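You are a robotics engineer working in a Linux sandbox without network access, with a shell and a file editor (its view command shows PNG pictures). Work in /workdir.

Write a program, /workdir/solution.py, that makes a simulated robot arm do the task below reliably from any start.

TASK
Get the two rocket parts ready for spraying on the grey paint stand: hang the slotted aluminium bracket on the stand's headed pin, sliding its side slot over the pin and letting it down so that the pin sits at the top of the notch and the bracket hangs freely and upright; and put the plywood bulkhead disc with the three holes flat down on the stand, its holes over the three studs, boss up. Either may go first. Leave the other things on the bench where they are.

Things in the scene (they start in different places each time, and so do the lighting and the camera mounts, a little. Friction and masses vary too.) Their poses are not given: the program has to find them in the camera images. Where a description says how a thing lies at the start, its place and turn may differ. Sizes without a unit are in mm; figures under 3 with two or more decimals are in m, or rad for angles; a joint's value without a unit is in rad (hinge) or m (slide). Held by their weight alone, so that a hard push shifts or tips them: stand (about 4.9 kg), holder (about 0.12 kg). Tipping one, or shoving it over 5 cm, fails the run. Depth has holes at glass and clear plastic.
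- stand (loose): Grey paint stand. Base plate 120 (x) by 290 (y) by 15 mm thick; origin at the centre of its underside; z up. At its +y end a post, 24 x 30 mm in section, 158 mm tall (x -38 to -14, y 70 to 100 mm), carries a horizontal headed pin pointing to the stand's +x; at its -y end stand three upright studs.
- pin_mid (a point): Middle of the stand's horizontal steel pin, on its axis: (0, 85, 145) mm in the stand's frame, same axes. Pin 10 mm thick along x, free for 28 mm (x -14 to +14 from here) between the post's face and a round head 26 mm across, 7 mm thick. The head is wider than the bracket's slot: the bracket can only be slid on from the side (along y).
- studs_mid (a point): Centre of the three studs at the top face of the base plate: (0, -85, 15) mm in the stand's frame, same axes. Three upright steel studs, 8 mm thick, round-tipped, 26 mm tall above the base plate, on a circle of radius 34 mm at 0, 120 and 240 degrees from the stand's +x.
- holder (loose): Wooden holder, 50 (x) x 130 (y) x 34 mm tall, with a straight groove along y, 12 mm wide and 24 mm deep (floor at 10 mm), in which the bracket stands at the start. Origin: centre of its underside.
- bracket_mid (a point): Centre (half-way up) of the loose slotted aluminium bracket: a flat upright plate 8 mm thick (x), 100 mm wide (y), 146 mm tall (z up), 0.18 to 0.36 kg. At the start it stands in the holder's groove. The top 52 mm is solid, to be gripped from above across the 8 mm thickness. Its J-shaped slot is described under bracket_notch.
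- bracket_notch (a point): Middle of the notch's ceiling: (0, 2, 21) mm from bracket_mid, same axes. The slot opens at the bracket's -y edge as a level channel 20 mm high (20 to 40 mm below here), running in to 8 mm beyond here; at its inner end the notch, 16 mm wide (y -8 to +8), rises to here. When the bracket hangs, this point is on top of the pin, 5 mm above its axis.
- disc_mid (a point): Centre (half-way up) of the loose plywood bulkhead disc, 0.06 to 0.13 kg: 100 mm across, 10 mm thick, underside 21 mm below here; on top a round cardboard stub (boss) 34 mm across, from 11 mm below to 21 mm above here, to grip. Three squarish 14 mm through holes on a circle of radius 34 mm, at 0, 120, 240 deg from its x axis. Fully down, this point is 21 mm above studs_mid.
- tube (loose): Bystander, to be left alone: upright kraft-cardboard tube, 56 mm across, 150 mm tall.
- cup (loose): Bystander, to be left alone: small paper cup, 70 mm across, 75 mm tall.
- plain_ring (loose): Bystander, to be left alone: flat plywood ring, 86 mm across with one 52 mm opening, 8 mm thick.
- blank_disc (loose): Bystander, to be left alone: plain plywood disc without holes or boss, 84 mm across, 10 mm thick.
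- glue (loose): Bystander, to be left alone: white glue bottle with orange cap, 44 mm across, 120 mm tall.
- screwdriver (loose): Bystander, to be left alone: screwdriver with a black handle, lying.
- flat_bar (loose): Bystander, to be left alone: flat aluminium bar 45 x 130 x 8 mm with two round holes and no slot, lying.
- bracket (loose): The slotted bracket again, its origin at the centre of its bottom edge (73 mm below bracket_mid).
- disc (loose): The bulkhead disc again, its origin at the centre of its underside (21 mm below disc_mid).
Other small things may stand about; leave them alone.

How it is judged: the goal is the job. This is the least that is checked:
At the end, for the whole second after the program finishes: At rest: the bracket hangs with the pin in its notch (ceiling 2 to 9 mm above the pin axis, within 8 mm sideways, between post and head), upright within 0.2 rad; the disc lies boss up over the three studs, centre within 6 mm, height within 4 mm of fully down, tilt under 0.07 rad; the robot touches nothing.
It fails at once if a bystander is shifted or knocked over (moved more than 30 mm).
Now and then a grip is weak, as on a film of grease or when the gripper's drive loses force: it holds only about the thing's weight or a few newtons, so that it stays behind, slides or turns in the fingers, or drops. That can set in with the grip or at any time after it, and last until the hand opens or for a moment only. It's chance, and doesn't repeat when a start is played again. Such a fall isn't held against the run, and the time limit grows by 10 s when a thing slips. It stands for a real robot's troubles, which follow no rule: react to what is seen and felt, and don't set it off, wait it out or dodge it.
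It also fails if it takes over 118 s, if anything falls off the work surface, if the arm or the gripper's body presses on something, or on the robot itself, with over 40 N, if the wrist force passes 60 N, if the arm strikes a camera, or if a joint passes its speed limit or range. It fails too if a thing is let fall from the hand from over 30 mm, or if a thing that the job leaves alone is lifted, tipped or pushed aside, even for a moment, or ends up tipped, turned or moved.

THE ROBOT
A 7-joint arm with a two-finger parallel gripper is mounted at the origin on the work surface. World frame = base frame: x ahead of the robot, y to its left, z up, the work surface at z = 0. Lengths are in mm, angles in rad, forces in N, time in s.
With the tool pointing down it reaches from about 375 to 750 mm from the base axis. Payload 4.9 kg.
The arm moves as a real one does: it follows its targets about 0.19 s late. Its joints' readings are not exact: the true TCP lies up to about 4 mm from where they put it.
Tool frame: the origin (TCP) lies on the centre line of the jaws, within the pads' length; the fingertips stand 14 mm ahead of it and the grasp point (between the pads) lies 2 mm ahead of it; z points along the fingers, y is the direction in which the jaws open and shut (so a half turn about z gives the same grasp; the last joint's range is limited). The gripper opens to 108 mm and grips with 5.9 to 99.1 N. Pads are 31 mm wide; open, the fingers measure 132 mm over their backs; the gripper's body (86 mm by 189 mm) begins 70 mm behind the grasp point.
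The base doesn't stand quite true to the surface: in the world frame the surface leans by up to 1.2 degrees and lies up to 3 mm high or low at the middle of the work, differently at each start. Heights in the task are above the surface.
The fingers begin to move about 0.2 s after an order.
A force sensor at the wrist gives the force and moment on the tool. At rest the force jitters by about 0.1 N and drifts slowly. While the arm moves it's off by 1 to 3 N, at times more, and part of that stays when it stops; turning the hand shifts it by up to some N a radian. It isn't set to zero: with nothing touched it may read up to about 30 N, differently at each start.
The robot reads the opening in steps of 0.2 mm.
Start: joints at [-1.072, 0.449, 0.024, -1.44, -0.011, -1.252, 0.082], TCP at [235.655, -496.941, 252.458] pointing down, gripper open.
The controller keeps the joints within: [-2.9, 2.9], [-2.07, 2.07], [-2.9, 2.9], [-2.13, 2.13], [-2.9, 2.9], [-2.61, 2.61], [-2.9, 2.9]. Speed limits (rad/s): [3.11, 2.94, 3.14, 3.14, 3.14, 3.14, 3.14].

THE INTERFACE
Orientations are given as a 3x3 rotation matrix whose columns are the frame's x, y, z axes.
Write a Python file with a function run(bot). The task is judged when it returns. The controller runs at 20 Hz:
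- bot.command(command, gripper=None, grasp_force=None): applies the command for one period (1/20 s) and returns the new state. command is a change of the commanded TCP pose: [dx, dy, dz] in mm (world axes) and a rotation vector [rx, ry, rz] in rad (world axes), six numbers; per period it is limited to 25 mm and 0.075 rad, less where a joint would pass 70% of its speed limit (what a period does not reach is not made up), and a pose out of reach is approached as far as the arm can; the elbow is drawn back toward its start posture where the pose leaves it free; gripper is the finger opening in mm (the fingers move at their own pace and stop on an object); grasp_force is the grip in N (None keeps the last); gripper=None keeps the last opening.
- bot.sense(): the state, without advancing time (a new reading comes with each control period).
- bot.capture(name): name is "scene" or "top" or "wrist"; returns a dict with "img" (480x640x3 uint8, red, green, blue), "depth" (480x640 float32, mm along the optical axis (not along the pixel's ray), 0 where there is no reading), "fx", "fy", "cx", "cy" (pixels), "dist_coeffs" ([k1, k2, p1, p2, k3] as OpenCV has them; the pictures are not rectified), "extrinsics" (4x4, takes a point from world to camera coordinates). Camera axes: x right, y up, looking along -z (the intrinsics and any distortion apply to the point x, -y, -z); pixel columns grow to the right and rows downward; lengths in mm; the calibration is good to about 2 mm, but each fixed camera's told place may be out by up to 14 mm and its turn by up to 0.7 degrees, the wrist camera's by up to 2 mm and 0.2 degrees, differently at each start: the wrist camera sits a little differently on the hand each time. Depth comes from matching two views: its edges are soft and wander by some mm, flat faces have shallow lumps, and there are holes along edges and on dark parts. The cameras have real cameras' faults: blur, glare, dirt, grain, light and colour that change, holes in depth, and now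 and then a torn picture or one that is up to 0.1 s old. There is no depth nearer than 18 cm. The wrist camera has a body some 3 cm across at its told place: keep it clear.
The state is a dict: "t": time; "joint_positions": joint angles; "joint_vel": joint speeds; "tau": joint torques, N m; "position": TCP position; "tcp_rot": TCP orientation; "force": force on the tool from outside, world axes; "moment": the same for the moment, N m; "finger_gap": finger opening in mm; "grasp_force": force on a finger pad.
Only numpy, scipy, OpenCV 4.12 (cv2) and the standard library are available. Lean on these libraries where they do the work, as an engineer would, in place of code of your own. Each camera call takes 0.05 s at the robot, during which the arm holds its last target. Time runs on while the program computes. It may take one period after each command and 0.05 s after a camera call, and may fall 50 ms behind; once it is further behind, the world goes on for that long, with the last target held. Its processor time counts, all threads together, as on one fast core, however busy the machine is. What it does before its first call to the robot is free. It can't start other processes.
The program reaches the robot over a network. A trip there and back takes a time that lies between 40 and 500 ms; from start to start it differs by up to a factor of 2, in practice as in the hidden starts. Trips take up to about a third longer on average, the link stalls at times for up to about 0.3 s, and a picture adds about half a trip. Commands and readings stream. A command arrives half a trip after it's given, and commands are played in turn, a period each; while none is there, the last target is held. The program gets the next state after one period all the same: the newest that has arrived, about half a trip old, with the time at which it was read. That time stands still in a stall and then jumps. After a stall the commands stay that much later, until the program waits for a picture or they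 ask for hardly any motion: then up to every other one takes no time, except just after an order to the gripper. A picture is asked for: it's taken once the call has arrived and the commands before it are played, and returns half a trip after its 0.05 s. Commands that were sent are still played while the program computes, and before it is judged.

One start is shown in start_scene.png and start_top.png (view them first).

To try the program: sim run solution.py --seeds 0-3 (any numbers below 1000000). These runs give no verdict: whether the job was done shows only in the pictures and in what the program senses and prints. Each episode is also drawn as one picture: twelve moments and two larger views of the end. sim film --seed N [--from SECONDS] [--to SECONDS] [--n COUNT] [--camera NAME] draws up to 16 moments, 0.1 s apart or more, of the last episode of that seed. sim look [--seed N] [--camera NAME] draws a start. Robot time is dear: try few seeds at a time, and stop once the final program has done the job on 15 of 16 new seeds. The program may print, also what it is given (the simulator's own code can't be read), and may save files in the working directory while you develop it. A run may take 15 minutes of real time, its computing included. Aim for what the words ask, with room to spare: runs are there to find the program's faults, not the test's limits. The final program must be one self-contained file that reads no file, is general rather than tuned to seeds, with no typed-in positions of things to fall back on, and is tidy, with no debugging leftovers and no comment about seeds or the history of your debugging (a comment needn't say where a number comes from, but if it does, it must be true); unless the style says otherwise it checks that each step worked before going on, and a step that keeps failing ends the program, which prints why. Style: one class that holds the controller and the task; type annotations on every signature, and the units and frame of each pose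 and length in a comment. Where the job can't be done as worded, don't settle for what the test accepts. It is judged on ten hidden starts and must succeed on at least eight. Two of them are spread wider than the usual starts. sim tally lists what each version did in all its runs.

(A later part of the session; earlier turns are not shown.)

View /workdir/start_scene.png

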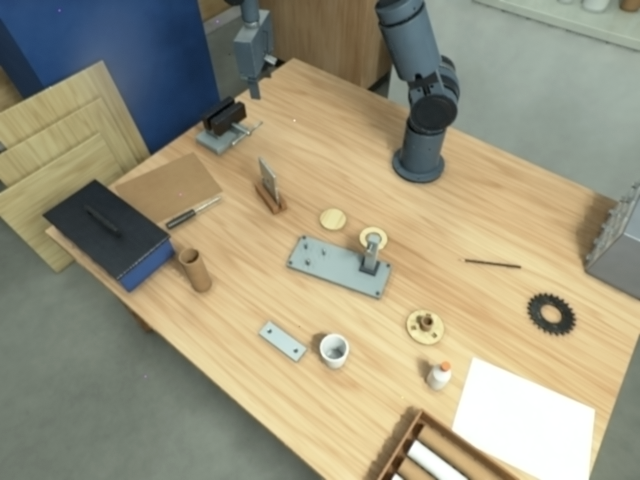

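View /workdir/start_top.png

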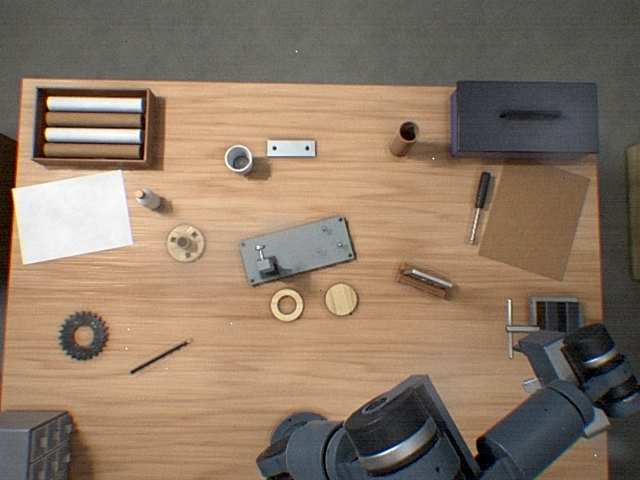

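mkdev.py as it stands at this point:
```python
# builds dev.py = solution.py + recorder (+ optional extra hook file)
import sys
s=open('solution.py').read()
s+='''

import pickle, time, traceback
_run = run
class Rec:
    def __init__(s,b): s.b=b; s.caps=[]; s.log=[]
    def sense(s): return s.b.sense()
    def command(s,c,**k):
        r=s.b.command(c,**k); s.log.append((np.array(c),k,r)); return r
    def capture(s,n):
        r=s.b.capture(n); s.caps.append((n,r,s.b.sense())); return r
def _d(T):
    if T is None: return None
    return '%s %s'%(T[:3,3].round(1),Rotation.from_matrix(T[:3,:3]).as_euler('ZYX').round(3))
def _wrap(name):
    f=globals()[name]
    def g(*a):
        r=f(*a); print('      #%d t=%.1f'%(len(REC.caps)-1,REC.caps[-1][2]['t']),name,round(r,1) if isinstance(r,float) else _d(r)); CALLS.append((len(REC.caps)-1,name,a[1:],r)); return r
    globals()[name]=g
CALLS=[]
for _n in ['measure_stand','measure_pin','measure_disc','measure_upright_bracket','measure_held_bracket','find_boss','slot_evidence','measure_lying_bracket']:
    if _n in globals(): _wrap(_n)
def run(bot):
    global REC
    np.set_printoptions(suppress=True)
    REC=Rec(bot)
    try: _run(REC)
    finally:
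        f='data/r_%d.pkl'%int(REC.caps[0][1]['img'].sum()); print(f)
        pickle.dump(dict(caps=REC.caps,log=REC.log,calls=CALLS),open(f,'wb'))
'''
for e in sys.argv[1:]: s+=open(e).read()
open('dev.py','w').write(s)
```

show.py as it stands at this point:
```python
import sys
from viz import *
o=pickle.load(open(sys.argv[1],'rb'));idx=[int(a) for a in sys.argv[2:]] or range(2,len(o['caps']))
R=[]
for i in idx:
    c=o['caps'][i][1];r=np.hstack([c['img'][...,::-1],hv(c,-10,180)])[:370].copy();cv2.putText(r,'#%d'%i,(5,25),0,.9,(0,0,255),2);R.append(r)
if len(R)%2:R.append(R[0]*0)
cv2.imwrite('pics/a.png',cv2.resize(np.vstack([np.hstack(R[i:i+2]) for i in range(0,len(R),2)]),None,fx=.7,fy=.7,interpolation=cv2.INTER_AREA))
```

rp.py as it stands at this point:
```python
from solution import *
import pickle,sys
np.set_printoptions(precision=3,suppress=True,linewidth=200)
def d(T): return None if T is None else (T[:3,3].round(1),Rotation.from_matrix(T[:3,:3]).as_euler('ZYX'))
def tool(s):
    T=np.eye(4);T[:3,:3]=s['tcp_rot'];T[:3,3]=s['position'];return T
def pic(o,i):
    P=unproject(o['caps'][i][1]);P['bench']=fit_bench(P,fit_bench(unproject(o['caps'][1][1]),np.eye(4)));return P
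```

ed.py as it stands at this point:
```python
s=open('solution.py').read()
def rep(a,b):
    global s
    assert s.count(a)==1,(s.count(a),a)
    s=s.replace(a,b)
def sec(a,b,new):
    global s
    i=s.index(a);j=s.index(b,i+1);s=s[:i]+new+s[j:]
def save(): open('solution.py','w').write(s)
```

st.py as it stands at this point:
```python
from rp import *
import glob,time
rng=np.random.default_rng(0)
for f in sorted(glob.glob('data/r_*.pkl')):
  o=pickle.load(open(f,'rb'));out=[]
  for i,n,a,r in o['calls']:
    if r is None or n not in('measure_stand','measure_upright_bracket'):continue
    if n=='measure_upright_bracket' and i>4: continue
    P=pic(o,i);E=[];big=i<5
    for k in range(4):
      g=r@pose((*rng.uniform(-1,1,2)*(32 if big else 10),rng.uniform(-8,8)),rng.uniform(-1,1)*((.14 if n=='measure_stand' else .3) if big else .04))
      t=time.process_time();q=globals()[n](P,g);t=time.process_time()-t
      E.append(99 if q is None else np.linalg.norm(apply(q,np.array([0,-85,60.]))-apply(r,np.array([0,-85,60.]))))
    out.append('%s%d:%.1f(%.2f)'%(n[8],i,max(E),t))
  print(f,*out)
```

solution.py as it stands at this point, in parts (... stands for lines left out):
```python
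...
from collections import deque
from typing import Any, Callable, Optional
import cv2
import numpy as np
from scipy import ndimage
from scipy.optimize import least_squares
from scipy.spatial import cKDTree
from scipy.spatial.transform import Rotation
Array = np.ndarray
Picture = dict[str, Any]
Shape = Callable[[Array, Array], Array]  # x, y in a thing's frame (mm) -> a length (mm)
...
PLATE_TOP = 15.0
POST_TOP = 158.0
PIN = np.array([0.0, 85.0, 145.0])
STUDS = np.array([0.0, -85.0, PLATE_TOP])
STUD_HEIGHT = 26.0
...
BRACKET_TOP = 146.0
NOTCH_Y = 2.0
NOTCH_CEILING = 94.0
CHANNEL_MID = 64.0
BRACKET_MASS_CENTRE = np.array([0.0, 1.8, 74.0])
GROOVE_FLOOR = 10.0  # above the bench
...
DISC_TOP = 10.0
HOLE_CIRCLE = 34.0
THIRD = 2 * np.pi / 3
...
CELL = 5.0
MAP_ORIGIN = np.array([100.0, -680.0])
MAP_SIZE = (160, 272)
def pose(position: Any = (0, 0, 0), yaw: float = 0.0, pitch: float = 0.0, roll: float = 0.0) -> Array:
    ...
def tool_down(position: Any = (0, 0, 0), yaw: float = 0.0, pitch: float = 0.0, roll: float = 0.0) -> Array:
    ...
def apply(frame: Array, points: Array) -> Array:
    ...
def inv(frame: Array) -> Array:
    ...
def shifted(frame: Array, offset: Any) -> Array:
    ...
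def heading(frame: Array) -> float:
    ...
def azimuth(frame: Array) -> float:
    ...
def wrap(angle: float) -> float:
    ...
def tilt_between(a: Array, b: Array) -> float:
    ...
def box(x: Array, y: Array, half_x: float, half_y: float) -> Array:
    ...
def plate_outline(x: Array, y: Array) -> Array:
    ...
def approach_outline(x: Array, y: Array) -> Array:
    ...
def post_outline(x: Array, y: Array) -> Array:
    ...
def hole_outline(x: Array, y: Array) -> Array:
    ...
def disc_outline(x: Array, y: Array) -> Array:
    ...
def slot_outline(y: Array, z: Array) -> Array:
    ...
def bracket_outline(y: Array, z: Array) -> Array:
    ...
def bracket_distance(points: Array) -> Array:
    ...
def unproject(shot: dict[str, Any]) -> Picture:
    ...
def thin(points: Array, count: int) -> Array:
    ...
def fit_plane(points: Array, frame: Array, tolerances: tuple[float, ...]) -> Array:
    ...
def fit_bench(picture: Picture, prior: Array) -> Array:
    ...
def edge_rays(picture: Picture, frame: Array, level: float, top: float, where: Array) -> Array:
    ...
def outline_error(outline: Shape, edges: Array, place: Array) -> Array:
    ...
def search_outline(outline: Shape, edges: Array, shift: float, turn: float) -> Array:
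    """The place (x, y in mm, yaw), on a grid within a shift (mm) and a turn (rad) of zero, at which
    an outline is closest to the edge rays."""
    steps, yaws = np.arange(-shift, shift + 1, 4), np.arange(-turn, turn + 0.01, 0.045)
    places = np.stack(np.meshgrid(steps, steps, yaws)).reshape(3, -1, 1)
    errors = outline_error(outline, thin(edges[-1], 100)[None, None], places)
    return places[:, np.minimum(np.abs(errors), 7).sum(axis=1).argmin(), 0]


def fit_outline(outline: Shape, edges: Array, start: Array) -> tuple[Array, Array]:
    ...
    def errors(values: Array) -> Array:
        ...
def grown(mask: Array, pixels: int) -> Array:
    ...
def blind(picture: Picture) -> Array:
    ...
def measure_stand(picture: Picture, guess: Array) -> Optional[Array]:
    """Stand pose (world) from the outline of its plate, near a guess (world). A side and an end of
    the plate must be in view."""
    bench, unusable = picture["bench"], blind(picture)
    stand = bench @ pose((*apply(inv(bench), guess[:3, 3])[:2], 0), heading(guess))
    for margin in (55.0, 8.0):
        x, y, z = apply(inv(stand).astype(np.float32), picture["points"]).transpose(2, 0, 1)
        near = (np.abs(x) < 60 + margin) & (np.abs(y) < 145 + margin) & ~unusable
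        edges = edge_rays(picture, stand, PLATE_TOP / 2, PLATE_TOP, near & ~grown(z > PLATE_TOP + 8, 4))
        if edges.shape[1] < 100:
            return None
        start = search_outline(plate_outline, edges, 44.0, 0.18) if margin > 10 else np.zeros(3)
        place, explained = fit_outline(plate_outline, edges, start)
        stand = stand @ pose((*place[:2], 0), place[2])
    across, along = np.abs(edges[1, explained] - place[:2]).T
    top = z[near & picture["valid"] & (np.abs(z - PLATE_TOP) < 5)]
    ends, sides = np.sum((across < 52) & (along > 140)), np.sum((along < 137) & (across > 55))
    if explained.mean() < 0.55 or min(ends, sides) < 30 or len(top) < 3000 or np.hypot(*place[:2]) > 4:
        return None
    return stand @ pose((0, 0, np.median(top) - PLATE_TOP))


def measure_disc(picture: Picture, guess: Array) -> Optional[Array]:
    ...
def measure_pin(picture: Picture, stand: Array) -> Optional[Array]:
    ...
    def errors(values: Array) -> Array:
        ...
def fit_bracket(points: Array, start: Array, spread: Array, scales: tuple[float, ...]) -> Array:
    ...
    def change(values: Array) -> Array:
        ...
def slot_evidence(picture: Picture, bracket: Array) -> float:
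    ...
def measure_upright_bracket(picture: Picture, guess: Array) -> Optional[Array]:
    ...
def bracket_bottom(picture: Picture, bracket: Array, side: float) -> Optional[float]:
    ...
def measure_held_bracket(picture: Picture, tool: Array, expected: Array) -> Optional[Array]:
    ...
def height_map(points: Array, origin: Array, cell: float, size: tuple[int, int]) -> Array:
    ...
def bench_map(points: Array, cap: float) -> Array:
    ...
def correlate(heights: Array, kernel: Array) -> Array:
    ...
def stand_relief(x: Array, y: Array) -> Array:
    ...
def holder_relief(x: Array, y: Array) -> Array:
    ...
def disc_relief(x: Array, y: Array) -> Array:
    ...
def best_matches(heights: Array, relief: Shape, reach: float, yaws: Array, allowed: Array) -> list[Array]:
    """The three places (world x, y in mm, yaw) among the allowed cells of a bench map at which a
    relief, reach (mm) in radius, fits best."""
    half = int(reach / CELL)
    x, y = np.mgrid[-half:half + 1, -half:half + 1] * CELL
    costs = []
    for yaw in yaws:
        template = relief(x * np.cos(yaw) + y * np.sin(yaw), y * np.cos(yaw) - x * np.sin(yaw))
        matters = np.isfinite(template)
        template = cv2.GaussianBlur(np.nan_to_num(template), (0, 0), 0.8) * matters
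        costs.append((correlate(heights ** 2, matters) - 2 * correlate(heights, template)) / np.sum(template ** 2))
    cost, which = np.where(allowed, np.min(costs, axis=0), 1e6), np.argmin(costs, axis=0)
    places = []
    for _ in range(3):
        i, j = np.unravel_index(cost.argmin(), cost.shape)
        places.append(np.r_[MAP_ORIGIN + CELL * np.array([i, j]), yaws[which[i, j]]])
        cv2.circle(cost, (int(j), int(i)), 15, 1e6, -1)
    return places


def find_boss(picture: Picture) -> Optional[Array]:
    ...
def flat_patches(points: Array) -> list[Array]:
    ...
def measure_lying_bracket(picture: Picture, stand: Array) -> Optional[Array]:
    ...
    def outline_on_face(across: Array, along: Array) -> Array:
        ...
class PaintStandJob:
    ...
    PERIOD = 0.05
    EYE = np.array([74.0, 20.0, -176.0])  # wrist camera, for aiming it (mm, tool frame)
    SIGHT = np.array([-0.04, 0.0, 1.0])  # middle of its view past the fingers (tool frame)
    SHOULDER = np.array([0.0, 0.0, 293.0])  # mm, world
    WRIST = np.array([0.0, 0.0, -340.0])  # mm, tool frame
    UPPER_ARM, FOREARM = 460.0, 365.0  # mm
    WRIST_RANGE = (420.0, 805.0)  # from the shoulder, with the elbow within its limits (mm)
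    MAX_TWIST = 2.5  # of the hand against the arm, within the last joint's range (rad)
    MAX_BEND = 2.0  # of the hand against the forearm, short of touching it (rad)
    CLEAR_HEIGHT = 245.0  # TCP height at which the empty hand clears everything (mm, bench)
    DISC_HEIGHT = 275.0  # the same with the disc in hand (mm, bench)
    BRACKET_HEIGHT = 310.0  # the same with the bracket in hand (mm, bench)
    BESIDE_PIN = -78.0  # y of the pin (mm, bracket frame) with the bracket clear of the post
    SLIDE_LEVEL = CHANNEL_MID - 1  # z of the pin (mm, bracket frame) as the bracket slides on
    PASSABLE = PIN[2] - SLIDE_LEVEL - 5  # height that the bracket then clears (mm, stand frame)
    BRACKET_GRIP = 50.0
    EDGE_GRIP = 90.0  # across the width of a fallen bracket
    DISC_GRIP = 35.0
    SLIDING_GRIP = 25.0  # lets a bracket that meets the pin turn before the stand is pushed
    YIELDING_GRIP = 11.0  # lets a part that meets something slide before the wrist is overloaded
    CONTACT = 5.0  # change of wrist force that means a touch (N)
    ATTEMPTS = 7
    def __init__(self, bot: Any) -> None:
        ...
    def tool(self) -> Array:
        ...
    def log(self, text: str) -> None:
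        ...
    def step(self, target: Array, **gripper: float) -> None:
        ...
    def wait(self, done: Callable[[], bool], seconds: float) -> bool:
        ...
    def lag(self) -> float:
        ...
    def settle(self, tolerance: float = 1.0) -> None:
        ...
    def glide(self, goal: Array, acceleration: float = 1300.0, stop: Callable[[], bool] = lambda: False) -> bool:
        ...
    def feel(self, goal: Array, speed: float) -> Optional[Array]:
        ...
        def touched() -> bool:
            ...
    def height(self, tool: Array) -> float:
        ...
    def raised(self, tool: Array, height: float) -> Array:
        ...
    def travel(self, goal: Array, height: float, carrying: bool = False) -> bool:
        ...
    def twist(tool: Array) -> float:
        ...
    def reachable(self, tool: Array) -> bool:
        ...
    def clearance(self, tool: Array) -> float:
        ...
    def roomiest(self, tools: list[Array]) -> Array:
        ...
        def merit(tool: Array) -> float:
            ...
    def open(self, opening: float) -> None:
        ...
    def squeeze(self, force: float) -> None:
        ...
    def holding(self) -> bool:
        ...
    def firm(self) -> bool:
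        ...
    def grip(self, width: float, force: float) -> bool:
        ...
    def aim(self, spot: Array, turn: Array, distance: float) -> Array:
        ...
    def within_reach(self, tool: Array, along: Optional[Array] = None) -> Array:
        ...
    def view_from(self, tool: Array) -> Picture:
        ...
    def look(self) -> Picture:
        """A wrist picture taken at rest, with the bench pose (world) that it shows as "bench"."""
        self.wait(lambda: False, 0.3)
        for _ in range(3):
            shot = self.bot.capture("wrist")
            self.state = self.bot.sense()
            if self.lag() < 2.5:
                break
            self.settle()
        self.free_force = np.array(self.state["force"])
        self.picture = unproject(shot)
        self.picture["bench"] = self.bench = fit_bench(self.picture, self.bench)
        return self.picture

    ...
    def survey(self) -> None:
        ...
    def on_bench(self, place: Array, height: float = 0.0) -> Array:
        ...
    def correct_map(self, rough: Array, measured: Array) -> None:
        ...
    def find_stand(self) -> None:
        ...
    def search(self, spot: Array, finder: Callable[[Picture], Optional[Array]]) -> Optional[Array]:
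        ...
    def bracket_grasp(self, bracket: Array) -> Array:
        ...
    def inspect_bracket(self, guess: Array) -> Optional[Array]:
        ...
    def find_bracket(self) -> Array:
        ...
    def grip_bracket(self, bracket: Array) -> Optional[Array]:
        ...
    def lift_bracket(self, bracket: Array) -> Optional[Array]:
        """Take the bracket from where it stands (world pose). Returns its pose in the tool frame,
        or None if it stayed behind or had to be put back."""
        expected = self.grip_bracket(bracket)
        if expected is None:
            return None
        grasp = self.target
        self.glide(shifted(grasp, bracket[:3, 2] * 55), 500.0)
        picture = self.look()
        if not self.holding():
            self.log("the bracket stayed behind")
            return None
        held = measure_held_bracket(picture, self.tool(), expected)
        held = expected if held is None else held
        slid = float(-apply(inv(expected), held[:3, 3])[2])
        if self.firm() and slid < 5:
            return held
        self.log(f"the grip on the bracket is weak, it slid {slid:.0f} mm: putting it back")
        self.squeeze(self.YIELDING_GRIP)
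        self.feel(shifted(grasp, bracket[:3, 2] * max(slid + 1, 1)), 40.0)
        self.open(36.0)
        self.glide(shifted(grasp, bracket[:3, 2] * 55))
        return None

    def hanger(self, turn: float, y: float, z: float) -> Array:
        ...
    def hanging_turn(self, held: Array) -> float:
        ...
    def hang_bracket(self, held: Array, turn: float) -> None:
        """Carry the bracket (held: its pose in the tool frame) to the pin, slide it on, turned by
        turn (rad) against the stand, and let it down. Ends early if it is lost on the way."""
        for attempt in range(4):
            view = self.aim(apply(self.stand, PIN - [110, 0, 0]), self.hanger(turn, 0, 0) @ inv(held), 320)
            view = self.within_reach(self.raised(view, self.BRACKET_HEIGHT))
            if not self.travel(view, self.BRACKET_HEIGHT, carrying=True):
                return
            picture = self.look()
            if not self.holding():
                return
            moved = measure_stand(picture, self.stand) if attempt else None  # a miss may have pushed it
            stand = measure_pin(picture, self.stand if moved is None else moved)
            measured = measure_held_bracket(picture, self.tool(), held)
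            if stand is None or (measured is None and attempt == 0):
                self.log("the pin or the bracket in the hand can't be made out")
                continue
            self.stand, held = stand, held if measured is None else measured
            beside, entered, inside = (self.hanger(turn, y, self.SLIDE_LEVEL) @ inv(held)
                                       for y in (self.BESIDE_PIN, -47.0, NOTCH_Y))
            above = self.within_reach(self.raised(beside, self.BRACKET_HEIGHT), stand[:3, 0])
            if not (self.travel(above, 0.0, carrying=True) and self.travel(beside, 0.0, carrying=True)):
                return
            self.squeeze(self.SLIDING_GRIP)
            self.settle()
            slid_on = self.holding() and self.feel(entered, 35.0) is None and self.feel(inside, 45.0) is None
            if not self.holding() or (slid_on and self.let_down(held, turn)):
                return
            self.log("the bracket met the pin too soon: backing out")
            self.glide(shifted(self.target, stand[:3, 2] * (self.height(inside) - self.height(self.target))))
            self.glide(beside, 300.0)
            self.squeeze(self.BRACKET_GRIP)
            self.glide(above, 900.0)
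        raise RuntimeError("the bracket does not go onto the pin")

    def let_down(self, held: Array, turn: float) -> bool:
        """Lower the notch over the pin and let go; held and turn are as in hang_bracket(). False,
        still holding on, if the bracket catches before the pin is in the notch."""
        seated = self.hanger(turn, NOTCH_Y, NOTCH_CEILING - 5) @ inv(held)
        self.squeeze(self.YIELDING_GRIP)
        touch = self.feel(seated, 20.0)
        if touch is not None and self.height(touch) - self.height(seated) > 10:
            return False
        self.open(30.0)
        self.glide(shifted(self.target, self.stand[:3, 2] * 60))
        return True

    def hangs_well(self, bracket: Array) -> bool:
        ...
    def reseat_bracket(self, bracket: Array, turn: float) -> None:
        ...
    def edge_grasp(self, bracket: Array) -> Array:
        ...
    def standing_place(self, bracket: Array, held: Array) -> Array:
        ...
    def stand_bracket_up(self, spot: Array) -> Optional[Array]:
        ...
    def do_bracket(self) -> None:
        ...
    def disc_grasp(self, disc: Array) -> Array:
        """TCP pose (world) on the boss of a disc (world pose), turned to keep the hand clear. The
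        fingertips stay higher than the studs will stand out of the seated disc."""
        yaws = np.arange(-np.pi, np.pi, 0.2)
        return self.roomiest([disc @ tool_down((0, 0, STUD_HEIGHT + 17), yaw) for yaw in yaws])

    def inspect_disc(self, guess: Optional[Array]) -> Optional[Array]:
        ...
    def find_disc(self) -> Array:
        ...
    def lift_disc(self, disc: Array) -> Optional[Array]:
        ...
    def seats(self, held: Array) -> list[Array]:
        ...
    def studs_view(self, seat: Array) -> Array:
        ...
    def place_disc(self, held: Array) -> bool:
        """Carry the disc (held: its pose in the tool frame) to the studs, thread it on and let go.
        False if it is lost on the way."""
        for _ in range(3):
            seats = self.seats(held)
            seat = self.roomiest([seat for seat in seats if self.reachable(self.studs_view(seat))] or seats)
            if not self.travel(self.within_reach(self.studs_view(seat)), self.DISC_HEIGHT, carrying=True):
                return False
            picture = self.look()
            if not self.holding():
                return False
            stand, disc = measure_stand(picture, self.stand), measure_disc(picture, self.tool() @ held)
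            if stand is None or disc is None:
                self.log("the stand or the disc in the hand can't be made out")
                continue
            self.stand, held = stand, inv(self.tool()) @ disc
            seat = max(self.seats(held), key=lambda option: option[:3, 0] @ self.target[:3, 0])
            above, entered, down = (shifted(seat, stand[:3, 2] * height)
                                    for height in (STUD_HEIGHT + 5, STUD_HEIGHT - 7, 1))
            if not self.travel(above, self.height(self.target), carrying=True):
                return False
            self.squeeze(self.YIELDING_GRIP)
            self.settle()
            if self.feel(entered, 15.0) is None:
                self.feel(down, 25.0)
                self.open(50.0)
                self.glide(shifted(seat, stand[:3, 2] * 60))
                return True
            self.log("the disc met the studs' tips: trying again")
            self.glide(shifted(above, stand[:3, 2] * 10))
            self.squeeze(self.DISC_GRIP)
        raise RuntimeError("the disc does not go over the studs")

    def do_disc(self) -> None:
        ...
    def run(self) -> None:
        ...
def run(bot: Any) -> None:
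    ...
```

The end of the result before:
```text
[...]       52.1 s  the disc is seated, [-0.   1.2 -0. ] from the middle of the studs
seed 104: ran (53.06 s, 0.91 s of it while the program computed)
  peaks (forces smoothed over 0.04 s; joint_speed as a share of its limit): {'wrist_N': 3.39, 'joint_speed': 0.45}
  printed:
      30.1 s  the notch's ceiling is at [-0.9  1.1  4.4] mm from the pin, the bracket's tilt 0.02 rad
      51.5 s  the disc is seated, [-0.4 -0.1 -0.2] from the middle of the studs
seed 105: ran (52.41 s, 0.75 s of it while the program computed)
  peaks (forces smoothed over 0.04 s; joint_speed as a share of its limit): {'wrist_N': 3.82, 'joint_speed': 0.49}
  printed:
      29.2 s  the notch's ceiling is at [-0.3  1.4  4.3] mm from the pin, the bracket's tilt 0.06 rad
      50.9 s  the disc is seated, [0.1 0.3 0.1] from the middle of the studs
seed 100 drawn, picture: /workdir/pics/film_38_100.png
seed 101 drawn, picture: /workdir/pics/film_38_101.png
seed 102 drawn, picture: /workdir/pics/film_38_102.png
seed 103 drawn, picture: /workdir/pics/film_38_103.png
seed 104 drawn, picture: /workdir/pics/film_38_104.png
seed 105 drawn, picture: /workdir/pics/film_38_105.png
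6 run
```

```bash
cd /workdir; cp pics/film_38_101.png pics/f101.png; sim run dev.py --seeds 101,103 | grep -v slot_ev
```

View /workdir/pics/f101.png

```text
seed 101: ran (55.18 s, 1.22 s of it while the program computed)
  peaks (forces smoothed over 0.04 s; joint_speed as a share of its limit): {'wrist_N': 3.53, 'joint_speed': 0.37}
  printed:
          #2 t=6.0 measure_stand [692.2  26.6  -0.5] [ 0.058 -0.013 -0.007]
          #2 t=6.0 measure_pin [692.6  25.7  -0.9] [ 0.058 -0.013 -0.007]
          #3 t=10.2 measure_upright_bracket [ 486.1 -265.8    8.8] [-0.507 -0.019  0.002]
          #4 t=16.0 measure_held_bracket [ 46.6   0.  120.4] [-1.571 -0.     2.797]
          #5 t=19.8 measure_pin [692.4  27.4  -0.4] [ 0.058 -0.013 -0.007]
          #5 t=19.8 measure_held_bracket [ 46.8   0.  119.2] [-1.571 -0.     2.8  ]
          #6 t=31.6 measure_upright_bracket [685.5 110.1  54.4] [ 0.063 -0.009 -0.033]
      31.6 s  the notch's ceiling is at [-1.   2.   4.3] mm from the pin, the bracket's tilt 0.03 rad
          #7 t=35.0 find_boss [377.2 270.2  -8.4] [-0.    -0.013 -0.01 ]
          #7 t=35.0 measure_disc [376.8 268.3  -7.3] [-0.558 -0.015 -0.001]
          #8 t=44.2 measure_stand [691.7  26.7  -0.6] [ 0.064 -0.013 -0.007]
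          #8 t=44.2 measure_disc [641.3 -19.6 230.4] [ 0.063 -0.016 -0.008]
          #9 t=53.5 find_boss [696.4 -57.7  14.7] [-0.    -0.013 -0.006]
          #9 t=53.5 measure_disc [696.9 -58.4  14.8] [ 0.067 -0.011 -0.007]
          #9 t=53.5 measure_stand [692.   26.2  -0.7] [ 0.06  -0.012 -0.007]
      53.5 s  the disc is seated, [ 0.   0.1 -0.1] from the middle of the studs
    data/r_102828139.pkl
seed 103: ran (54.25 s, 1.18 s of it while the program computed)
  peaks (forces smoothed over 0.04 s; joint_speed as a share of its limit): {'wrist_N': 2.97, 'joint_speed': 0.36}
  printed:
          #2 t=5.6 measure_stand [499.9  89.8  -5.6] [ 0.221 -0.003  0.001]
          #2 t=5.6 measure_pin [500.1  89.6  -5.2] [ 0.221 -0.003  0.001]
          #3 t=9.0 measure_upright_bracket [646.  181.4   5.2] [ 0.196 -0.002 -0.003]
          #4 t=14.8 measure_held_bracket [ 46.3   0.  119.2] [-1.571 -0.     2.802]
          #5 t=18.1 measure_pin [499.8  91.9  -4.8] [ 0.221 -0.003  0.001]
          #5 t=18.1 measure_held_bracket [ 46.1   0.  118.4] [-1.571 -0.     2.8  ]
          #6 t=29.8 measure_upright_bracket [480.1 173.2  50.9] [ 0.223 -0.001 -0.003]
      29.8 s  the notch's ceiling is at [-1.1  1.   4.6] mm from the pin, the bracket's tilt 0.00 rad
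          #7 t=34.0 find_boss [ 452.1 -335.8   -8.3] [ 0.    -0.004  0.005]
          #7 t=34.0 measure_disc [ 451.1 -335.1   -7.2] [-0.565  0.001  0.006]
          #8 t=43.0 measure_stand [499.6  91.9  -5.4] [ 0.219 -0.003  0.003]
          #8 t=43.0 measure_disc [557.5  56.4 227.9] [ 0.228 -0.005  0.002]
          #9 t=52.7 find_boss [517.6  10.8   9.2] [ 0.    -0.002  0.003]
          #9 t=52.7 measure_disc [517.7   9.8   9.3] [0.236 0.    0.001]
          #9 t=52.7 measure_stand [499.8  92.3  -5.5] [ 0.213 -0.003  0.002]
      52.7 s  the disc is seated, [ 0.2  0.6 -0. ] from the middle of the studs
    data/r_104469938.pkl
seed 101 drawn, picture: /workdir/pics/film_40_101.png
seed 103 drawn, picture: /workdir/pics/film_40_103.png
2 run
```

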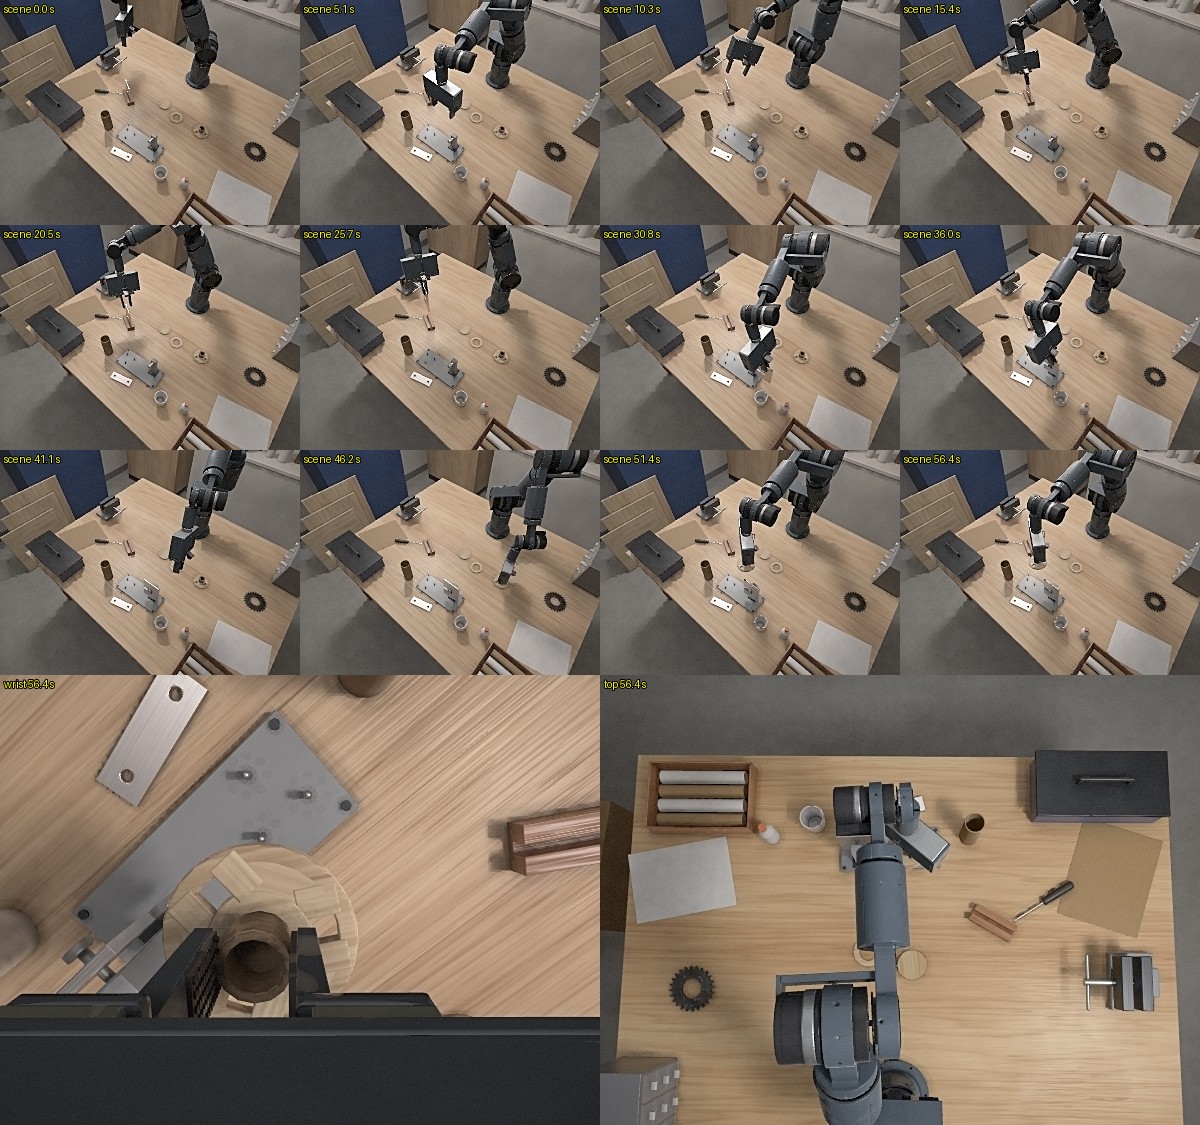

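```bash
cd /workdir; cat > hook_c.py <<'E'

J=PaintStandJob
def _run(bot):
    j=J(bot);j.survey();j.find_stand();disc=j.find_disc()
    for off,pitch in [(11,0),(4,.35),(4,-.35)]:
        nominal=j.disc_grasp(disc);g=nominal@pose((0,0,-off),pitch=pitch)
        j.step(j.target,gripper=62.);j.travel(shifted(g,(0,0,40)),245);j.glide(g,500);j.settle();j.grip(34,35)
        held=inv(nominal)@disc
        j.travel(shifted(nominal,(0,0,150)),0);P=j.look();print(off,pitch,_d(inv(g)@disc),j.state['finger_gap']);measure_disc(P,j.tool()@held)
        j.travel(shifted(g,(0,0,2)),0);j.settle();j.open(62);j.glide(shifted(g,(0,0,50)));disc=j.inspect_disc(disc)
E
python3 mkdev.py hook_c.py; sim run dev.py --seeds 101; cp data/r_102828139.pkl data/slid0.pkl;  python3 show.py data/slid0.pkl 4 6 8
```

View /workdir/pics/a.png

```text
seed 101: ran (51.6 s, 1.36 s of it while the program computed)
  peaks (forces smoothed over 0.04 s; joint_speed as a share of its limit): {'wrist_N': 2.92, 'joint_speed': 0.53}
  printed:
          #2 t=6.1 measure_stand [692.4  26.3  -0.6] [ 0.06  -0.013 -0.007]
          #2 t=6.1 measure_pin [692.6  25.8  -0.9] [ 0.06  -0.013 -0.007]
          #3 t=9.3 find_boss [377.3 266.5  -8.2] [-0.    -0.014 -0.01 ]
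          #3 t=9.3 measure_disc [376.8 267.3  -7.1] [-0.538 -0.018 -0.002]
    11 0 [ 0. -0. 54.] [1.058 0.    3.142] 0.513
          #4 t=15.5 measure_disc None
          #5 t=21.2 find_boss [375.6 268.4  -8.2] [-0.    -0.015 -0.012]
          #5 t=21.2 measure_disc [377.  267.1  -7.1] [-0.555 -0.019 -0.005]
    4 0.35 [-16.1   0.   44.2] [ 1.085 -0.169  2.834] 32.148
          #7 t=29.7 measure_disc [360.7 257.7 140.1] [-0.585  0.142 -0.308]
          #8 t=37.2 find_boss [376.3 265.9  -7.7] [-0.    -0.017 -0.013]
          #8 t=37.2 measure_disc [377.  266.4  -6.6] [-0.543 -0.021 -0.001]
    4 -0.35 [16.1  0.  44.2] [ 1.085  0.169 -2.834] 32.148
          #9 t=43.5 measure_disc [391.5 274.4 140. ] [-0.578 -0.175  0.302]
          #10 t=50.0 find_boss [375.4 266.6  -8.2] [-0.    -0.015 -0.012]
          #10 t=50.0 measure_disc [376.2 265.8  -7.1] [-0.554 -0.018 -0.004]
    data/r_102828139.pkl
seed 101 drawn, picture: /workdir/pics/film_41_101.png
1 run
```

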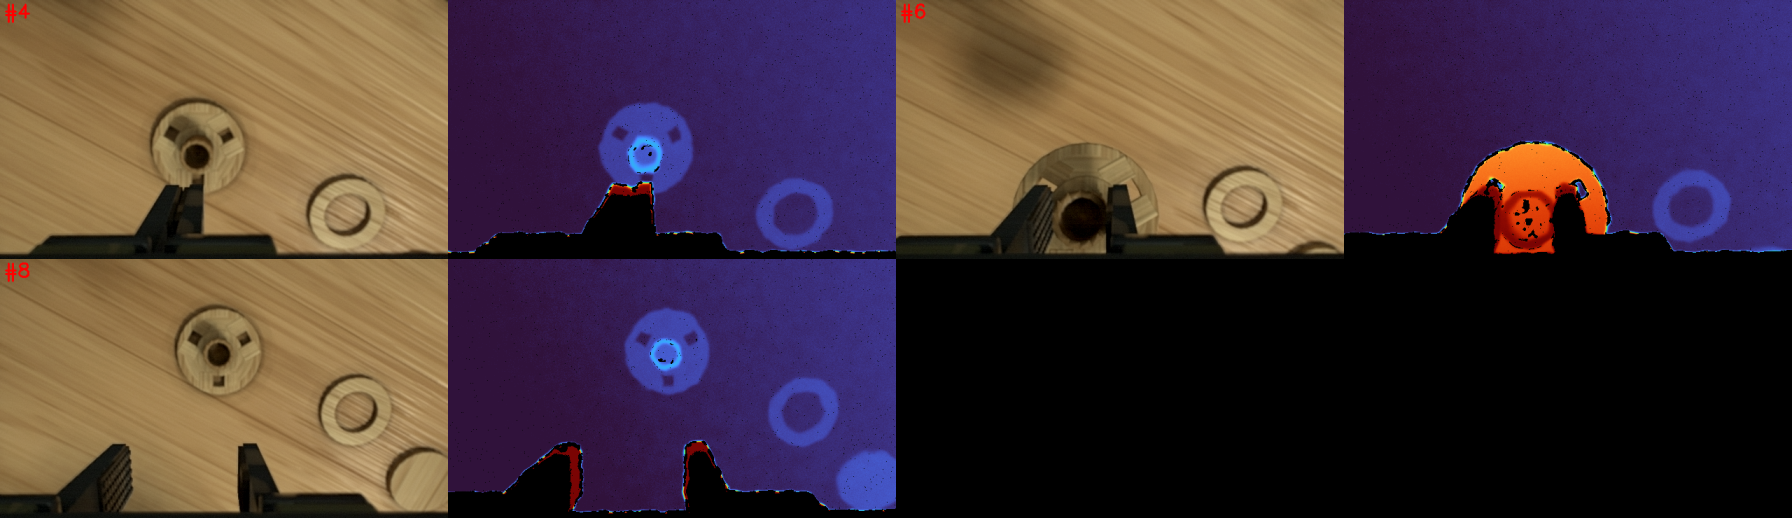

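```bash
cd /workdir; cat > sd.py <<'E'
from rp import *
import glob
rng=np.random.default_rng(0)
for f in sorted(glob.glob('data/r_*.pkl'))+['data/slid0.pkl']:
  o=pickle.load(open(f,'rb'))
  for i,n,a,r in o['calls']:
    if n!='measure_disc' or r is None or r[2,3]<100:continue
    P=pic(o,i);T=tool(o['caps'][i][2]);H=inv(T)@r;out=[]
    for dz,pt in [(0,0),(-7,0),(-12,0),(0,.4),(0,-.4),(-10,.25),(-10,-.25),(-8,.5),(-8,-.5)]:
      g=T@pose((0,0,8))@pose((0,0,dz),pitch=pt)@pose((0,0,-8))@H
      q=measure_disc(P,g,*([True] if len(sys.argv)>1 else []));out.append('--' if q is None else '%.1f'%min(np.linalg.norm(apply(q@pose(yaw=k*THIRD),np.array([34.,0,0]))-apply(r,np.array([34.,0,0]))) for k in range(3)))
    print(f[5:12],i,'hole at %.2f'%((heading(H)+THIRD/2)%THIRD-THIRD/2),*out)
E
OMP_NUM_THREADS=1 python3 sd.py
```

```text
r_10282 7 hole at -1.01 0.1 0.1 0.1 0.0 0.0 0.1 0.1 1.8 --
r_10282 9 hole at -1.00 0.1 0.1 0.1 0.1 0.0 0.1 0.1 -- 0.8
r_10355 8 hole at -0.02 0.0 0.0 0.0 0.1 0.2 0.2 0.1 0.1 0.4
r_10446 8 hole at 0.15 0.0 0.0 0.0 0.0 0.1 0.1 0.1 0.2 0.2
r_11431 8 hole at -0.65 0.0 0.0 0.0 0.1 0.1 0.3 0.1 2.2 0.5
r_73110 8 hole at -0.73 0.0 0.0 0.0 0.1 0.1 0.1 0.0 1.5 0.6
r_85693 8 hole at -0.46 0.0 0.0 0.0 0.1 0.5 0.4 0.4 0.7 0.7
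r_91340 8 hole at -0.23 0.0 0.0 0.0 0.1 0.3 0.3 0.2 0.1 0.6
r_99139 10 hole at -0.21 0.0 0.0 0.0 0.0 0.0 0.1 0.0 0.1 0.1
r_99139 11 hole at -0.22 0.0 0.0 0.0 0.0 0.1 0.1 0.1 0.1 5.0
r_99980 8 hole at -0.66 0.0 0.0 0.0 0.1 0.1 0.2 0.2 3.6 1.8
slid0.p 7 hole at -1.01 0.1 0.1 0.1 0.0 0.0 0.1 0.1 1.8 --
slid0.p 9 hole at -1.00 0.1 0.1 0.1 0.1 0.0 0.1 0.1 -- 0.8
```

```bash
cd /workdir; cat > ss.py <<'E'
from rp import *
import solution
f=solution.fit_outline
def ff(*a):
  r=f(*a);L.append('%d/%.2f'%(len(r[1]),r[1].mean()));return r
solution.fit_outline=ff
for fn,i in [('slid0',2),('r_85693562',8),('r_103557157',8),('r_99980046',8)]:
  o=pickle.load(open(f'data/{fn}.pkl','rb'));r=[r for j,n,a,r in o['calls'] if j==i and n=='measure_stand'][0]
  for dz in (-1,0,.3,.6,1):
    P=pic(o,i);P['bench']=P['bench']@pose((0,0,dz));L=[];q=measure_stand(P,r);print(fn,dz,L,None if q is None else (q-r)[:3,3])
E
python3 ss.py
```

```text
slid0 -1 ['1142/0.66', '1527/0.99'] [-0.118  0.05  -0.02 ]
slid0 0 ['1063/0.47', '1530/0.99'] [-0.  0. -0.]
slid0 0.3 ['1119/0.44', '1535/0.99'] [0.033 0.025 0.006]
slid0 0.6 ['1131/0.42', '1531/0.99'] [0.062 0.03  0.013]
slid0 1 ['1066/0.43', '1525/0.98'] [0.085 0.068 0.023]
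r_85693562 -1 ['1235/0.68', '871/0.97'] [ 0.048 -0.092 -0.009]
r_85693562 0 ['1516/0.55', '873/0.99'] [-0.001 -0.     0.006]
r_85693562 0.3 ['1521/0.55', '877/0.98'] [-0.011 -0.03   0.008]
r_85693562 0.6 ['1444/0.57', '872/0.98'] [-0.054 -0.035  0.011]
r_85693562 1 ['1283/0.63', '874/0.98'] [-0.08  -0.066  0.016]
r_103557157 -1 ['1470/0.99', '1464/0.98'] [ 0.079  0.094 -0.016]
r_103557157 0 ['1493/0.97', '1479/0.98'] [ 0.003  0.017 -0.   ]
r_103557157 0.3 ['1489/0.97', '1478/0.98'] [0.011 0.045 0.003]
r_103557157 0.6 ['1487/0.97', '1478/0.98'] [ 0.011 -0.04   0.009]
r_103557157 1 ['1496/0.96', '1487/0.98'] [-0.015 -0.048  0.017]
r_99980046 -1 ['1062/1.00', '1062/1.00'] [-0.003  0.068 -0.005]
r_99980046 0 ['1046/1.00', '1046/1.00'] [0.    0.003 0.006]
r_99980046 0.3 ['1048/1.00', '1048/1.00'] [ 0.012 -0.013  0.009]
r_99980046 0.6 ['1037/0.99', '1037/1.00'] [-0.007 -0.023  0.013]
r_99980046 1 ['1048/0.98', '1048/1.00'] [ 0.027 -0.08   0.018]
```

```bash
cd /workdir; python3 - <<'E'
from ed import *
rep("        edges = edge_rays(picture, stand, PLATE_TOP / 2, PLATE_TOP, near & ~grown(z > PLATE_TOP + 8, 4))\n",
"        beside_top = grown(np.abs(z - PLATE_TOP) < 2.5, 6) & ~grown(z > PLATE_TOP + 8, 4)\n        edges = edge_rays(picture, stand, PLATE_TOP / 2, PLATE_TOP, near & beside_top)\n")
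rep("thin(edges[-1], 100)","thin(edges[-1], 150)")
rep('''turned to keep the hand clear. The
        fingertips stay higher than the studs will stand out of the seated disc."""
        yaws = np.arange(-np.pi, np.pi, 0.2)
''','''turned to keep the hand clear and one
        hole in the camera's view. The fingertips stay higher than the studs will stand out of it."""
        yaws = [third * THIRD + aside for third in range(3) for aside in (-0.4, -0.2, 0.0, 0.2, 0.4)]
''')
rep("        for _ in range(3):\n            seats =","        for attempt in range(4):\n            seats =")
rep('''            if stand is None or disc is None:
                self.log("the stand or the disc in the hand can't be made out")
                continue
            self.stand, held = stand, inv(self.tool()) @ disc
''','''            if stand is None or disc is None:
                self.log(f"the {'stand' if stand is None else 'disc in the hand'} can't be made out")
                if attempt == 0:
                    continue
            # What still can't be made out is taken to be as last measured: the way down is felt.
            self.stand = stand = self.stand if stand is None else stand
            held = held if disc is None else inv(self.tool()) @ disc
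''')
rep('''            if not self.travel(above, self.height(self.target), carrying=True):
                return False
            self.squeeze(self.YIELDING_GRIP)
''','''            self.squeeze(self.YIELDING_GRIP)
            if not self.travel(above, self.height(self.target), carrying=True):
                return False
''')
save()
E
python3 ss.py | sed -n '1~2p'; OMP_NUM_THREADS=1 python3 st.py; sim run solution.py --seeds 106-111
```

```text
slid0 -1 ['1565/0.97', '1527/0.99'] [-0.118  0.05  -0.02 ]
slid0 0.3 ['1588/0.92', '1535/0.99'] [0.033 0.025 0.006]
slid0 1 ['1576/0.88', '1525/0.98'] [0.085 0.068 0.023]
r_85693562 0 ['873/0.96', '873/0.99'] [-0.001 -0.     0.006]
r_85693562 0.6 ['872/0.94', '872/0.98'] [-0.054 -0.035  0.011]
r_103557157 -1 ['1470/0.99', '1464/0.98'] [ 0.079  0.094 -0.016]
r_103557157 0.3 ['1489/0.97', '1478/0.98'] [0.011 0.045 0.003]
r_103557157 1 ['1496/0.96', '1487/0.98'] [-0.015 -0.048  0.017]
r_99980046 0 ['1046/1.00', '1046/1.00'] [0.    0.003 0.006]
r_99980046 0.6 ['1037/0.99', '1037/1.00'] [-0.007 -0.023  0.013]
data/r_102828139.pkl s2:0.0(0.05)
data/r_103557157.pkl s2:0.0(0.05) u3:0.2(0.03) s8:0.0(0.06) s9:0.0(0.05)
data/r_104469938.pkl s2:0.0(0.05) u3:0.1(0.03) s8:0.0(0.05) s9:0.0(0.05)
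data/r_114310525.pkl s2:0.0(0.05) u3:0.6(0.03) s8:0.0(0.05) s9:0.0(0.05)
data/r_73110270.pkl s2:0.0(0.06) u3:0.2(0.03) s8:0.0(0.05) s9:0.0(0.05)
data/r_73634291.pkl s2:0.0(0.05) u3:0.1(0.03)
data/r_84501469.pkl s2:0.0(0.05) u4:0.0(0.04)
data/r_85693562.pkl s2:0.0(0.05) u3:0.3(0.03) s8:0.0(0.05) s9:0.0(0.05)
data/r_91340919.pkl s2:0.0(0.06) u3:0.2(0.03) s8:0.0(0.06)
data/r_99139985.pkl s2:0.0(0.05) u3:0.6(0.03) s10:0.0(0.05) s11:0.0(0.05) s12:0.1(0.05)
data/r_99267508.pkl s3:0.0(0.06) u4:0.3(0.03)
data/r_99980046.pkl s2:0.0(0.05) u3:0.3(0.03) s8:0.0(0.06) s9:0.0(0.05)
seed 106: ran (54.18 s, 1.24 s of it while the program computed)
  peaks (forces smoothed over 0.04 s; joint_speed as a share of its limit): {'wrist_N': 3.58, 'joint_speed': 0.57}
  printed:
      30.4 s  the notch's ceiling is at [-1.  -1.3  4.6] mm from the pin, the bracket's tilt 0.06 rad
      52.5 s  the disc is seated, [ 0.2  1.  -0.2] from the middle of the studs
seed 107: ran (55.54 s, 0.97 s of it while the program computed)
  peaks (forces smoothed over 0.04 s; joint_speed as a share of its limit): {'wrist_N': 24.82, 'joint_speed': 0.49}
  printed:
      31.0 s  the notch's ceiling is at [1.  2.2 5. ] mm from the pin, the bracket's tilt 0.04 rad
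      53.9 s  the disc is seated, [ 1.2  0.9 -0.1] from the middle of the studs
seed 108: ran (52.09 s, 1.2 s of it while the program computed)
  peaks (forces smoothed over 0.04 s; joint_speed as a share of its limit): {'wrist_N': 27.14, 'joint_speed': 0.35}
  printed:
      29.7 s  the notch's ceiling is at [0.  1.4 4.5] mm from the pin, the bracket's tilt 0.01 rad
      50.5 s  the disc is seated, [ 0.1 -0.4 -0.1] from the middle of the studs
seed 109: ran (58.18 s, 1.17 s of it while the program computed)
  peaks (forces smoothed over 0.04 s; joint_speed as a share of its limit): {'wrist_N': 25.4, 'joint_speed': 0.43}
  printed:
      32.6 s  the notch's ceiling is at [-1.8 -0.5  4.4] mm from the pin, the bracket's tilt 0.06 rad
      56.4 s  the disc is seated, [-1.   1.1 -0.1] from the middle of the studs
seed 110: ran (61.19 s, 1.18 s of it while the program computed)
  peaks (forces smoothed over 0.04 s; joint_speed as a share of its limit): {'wrist_N': 5.44, 'joint_speed': 0.55}
  printed:
      14.5 s  the bracket stayed behind
      38.5 s  the notch's ceiling is at [-0.9  0.3  4.4] mm from the pin, the bracket's tilt 0.05 rad
      59.6 s  the disc is seated, [-0.7  0.1 -0.1] from the middle of the studs
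seed 111: ran (60.44 s, 1.22 s of it while the program computed)
  peaks (forces smoothed over 0.04 s; joint_speed as a share of its limit): {'wrist_N': 4.55, 'joint_speed': 0.36}
  printed:
      31.7 s  the notch's ceiling is at [-0.1  0.8  4.6] mm from the pin, the bracket's tilt 0.04 rad
      58.8 s  the disc is seated, [-0.6  1.3 -0.1] from the middle of the studs
seed 106 drawn, picture: /workdir/pics/film_47_106.png
seed 107 drawn, picture: /workdir/pics/film_47_107.png
seed 108 drawn, picture: /workdir/pics/film_47_108.png
seed 109 drawn, picture: /workdir/pics/film_47_109.png
seed 110 drawn, picture: /workdir/pics/film_47_110.png
seed 111 drawn, picture: /workdir/pics/film_47_111.png
6 run
```

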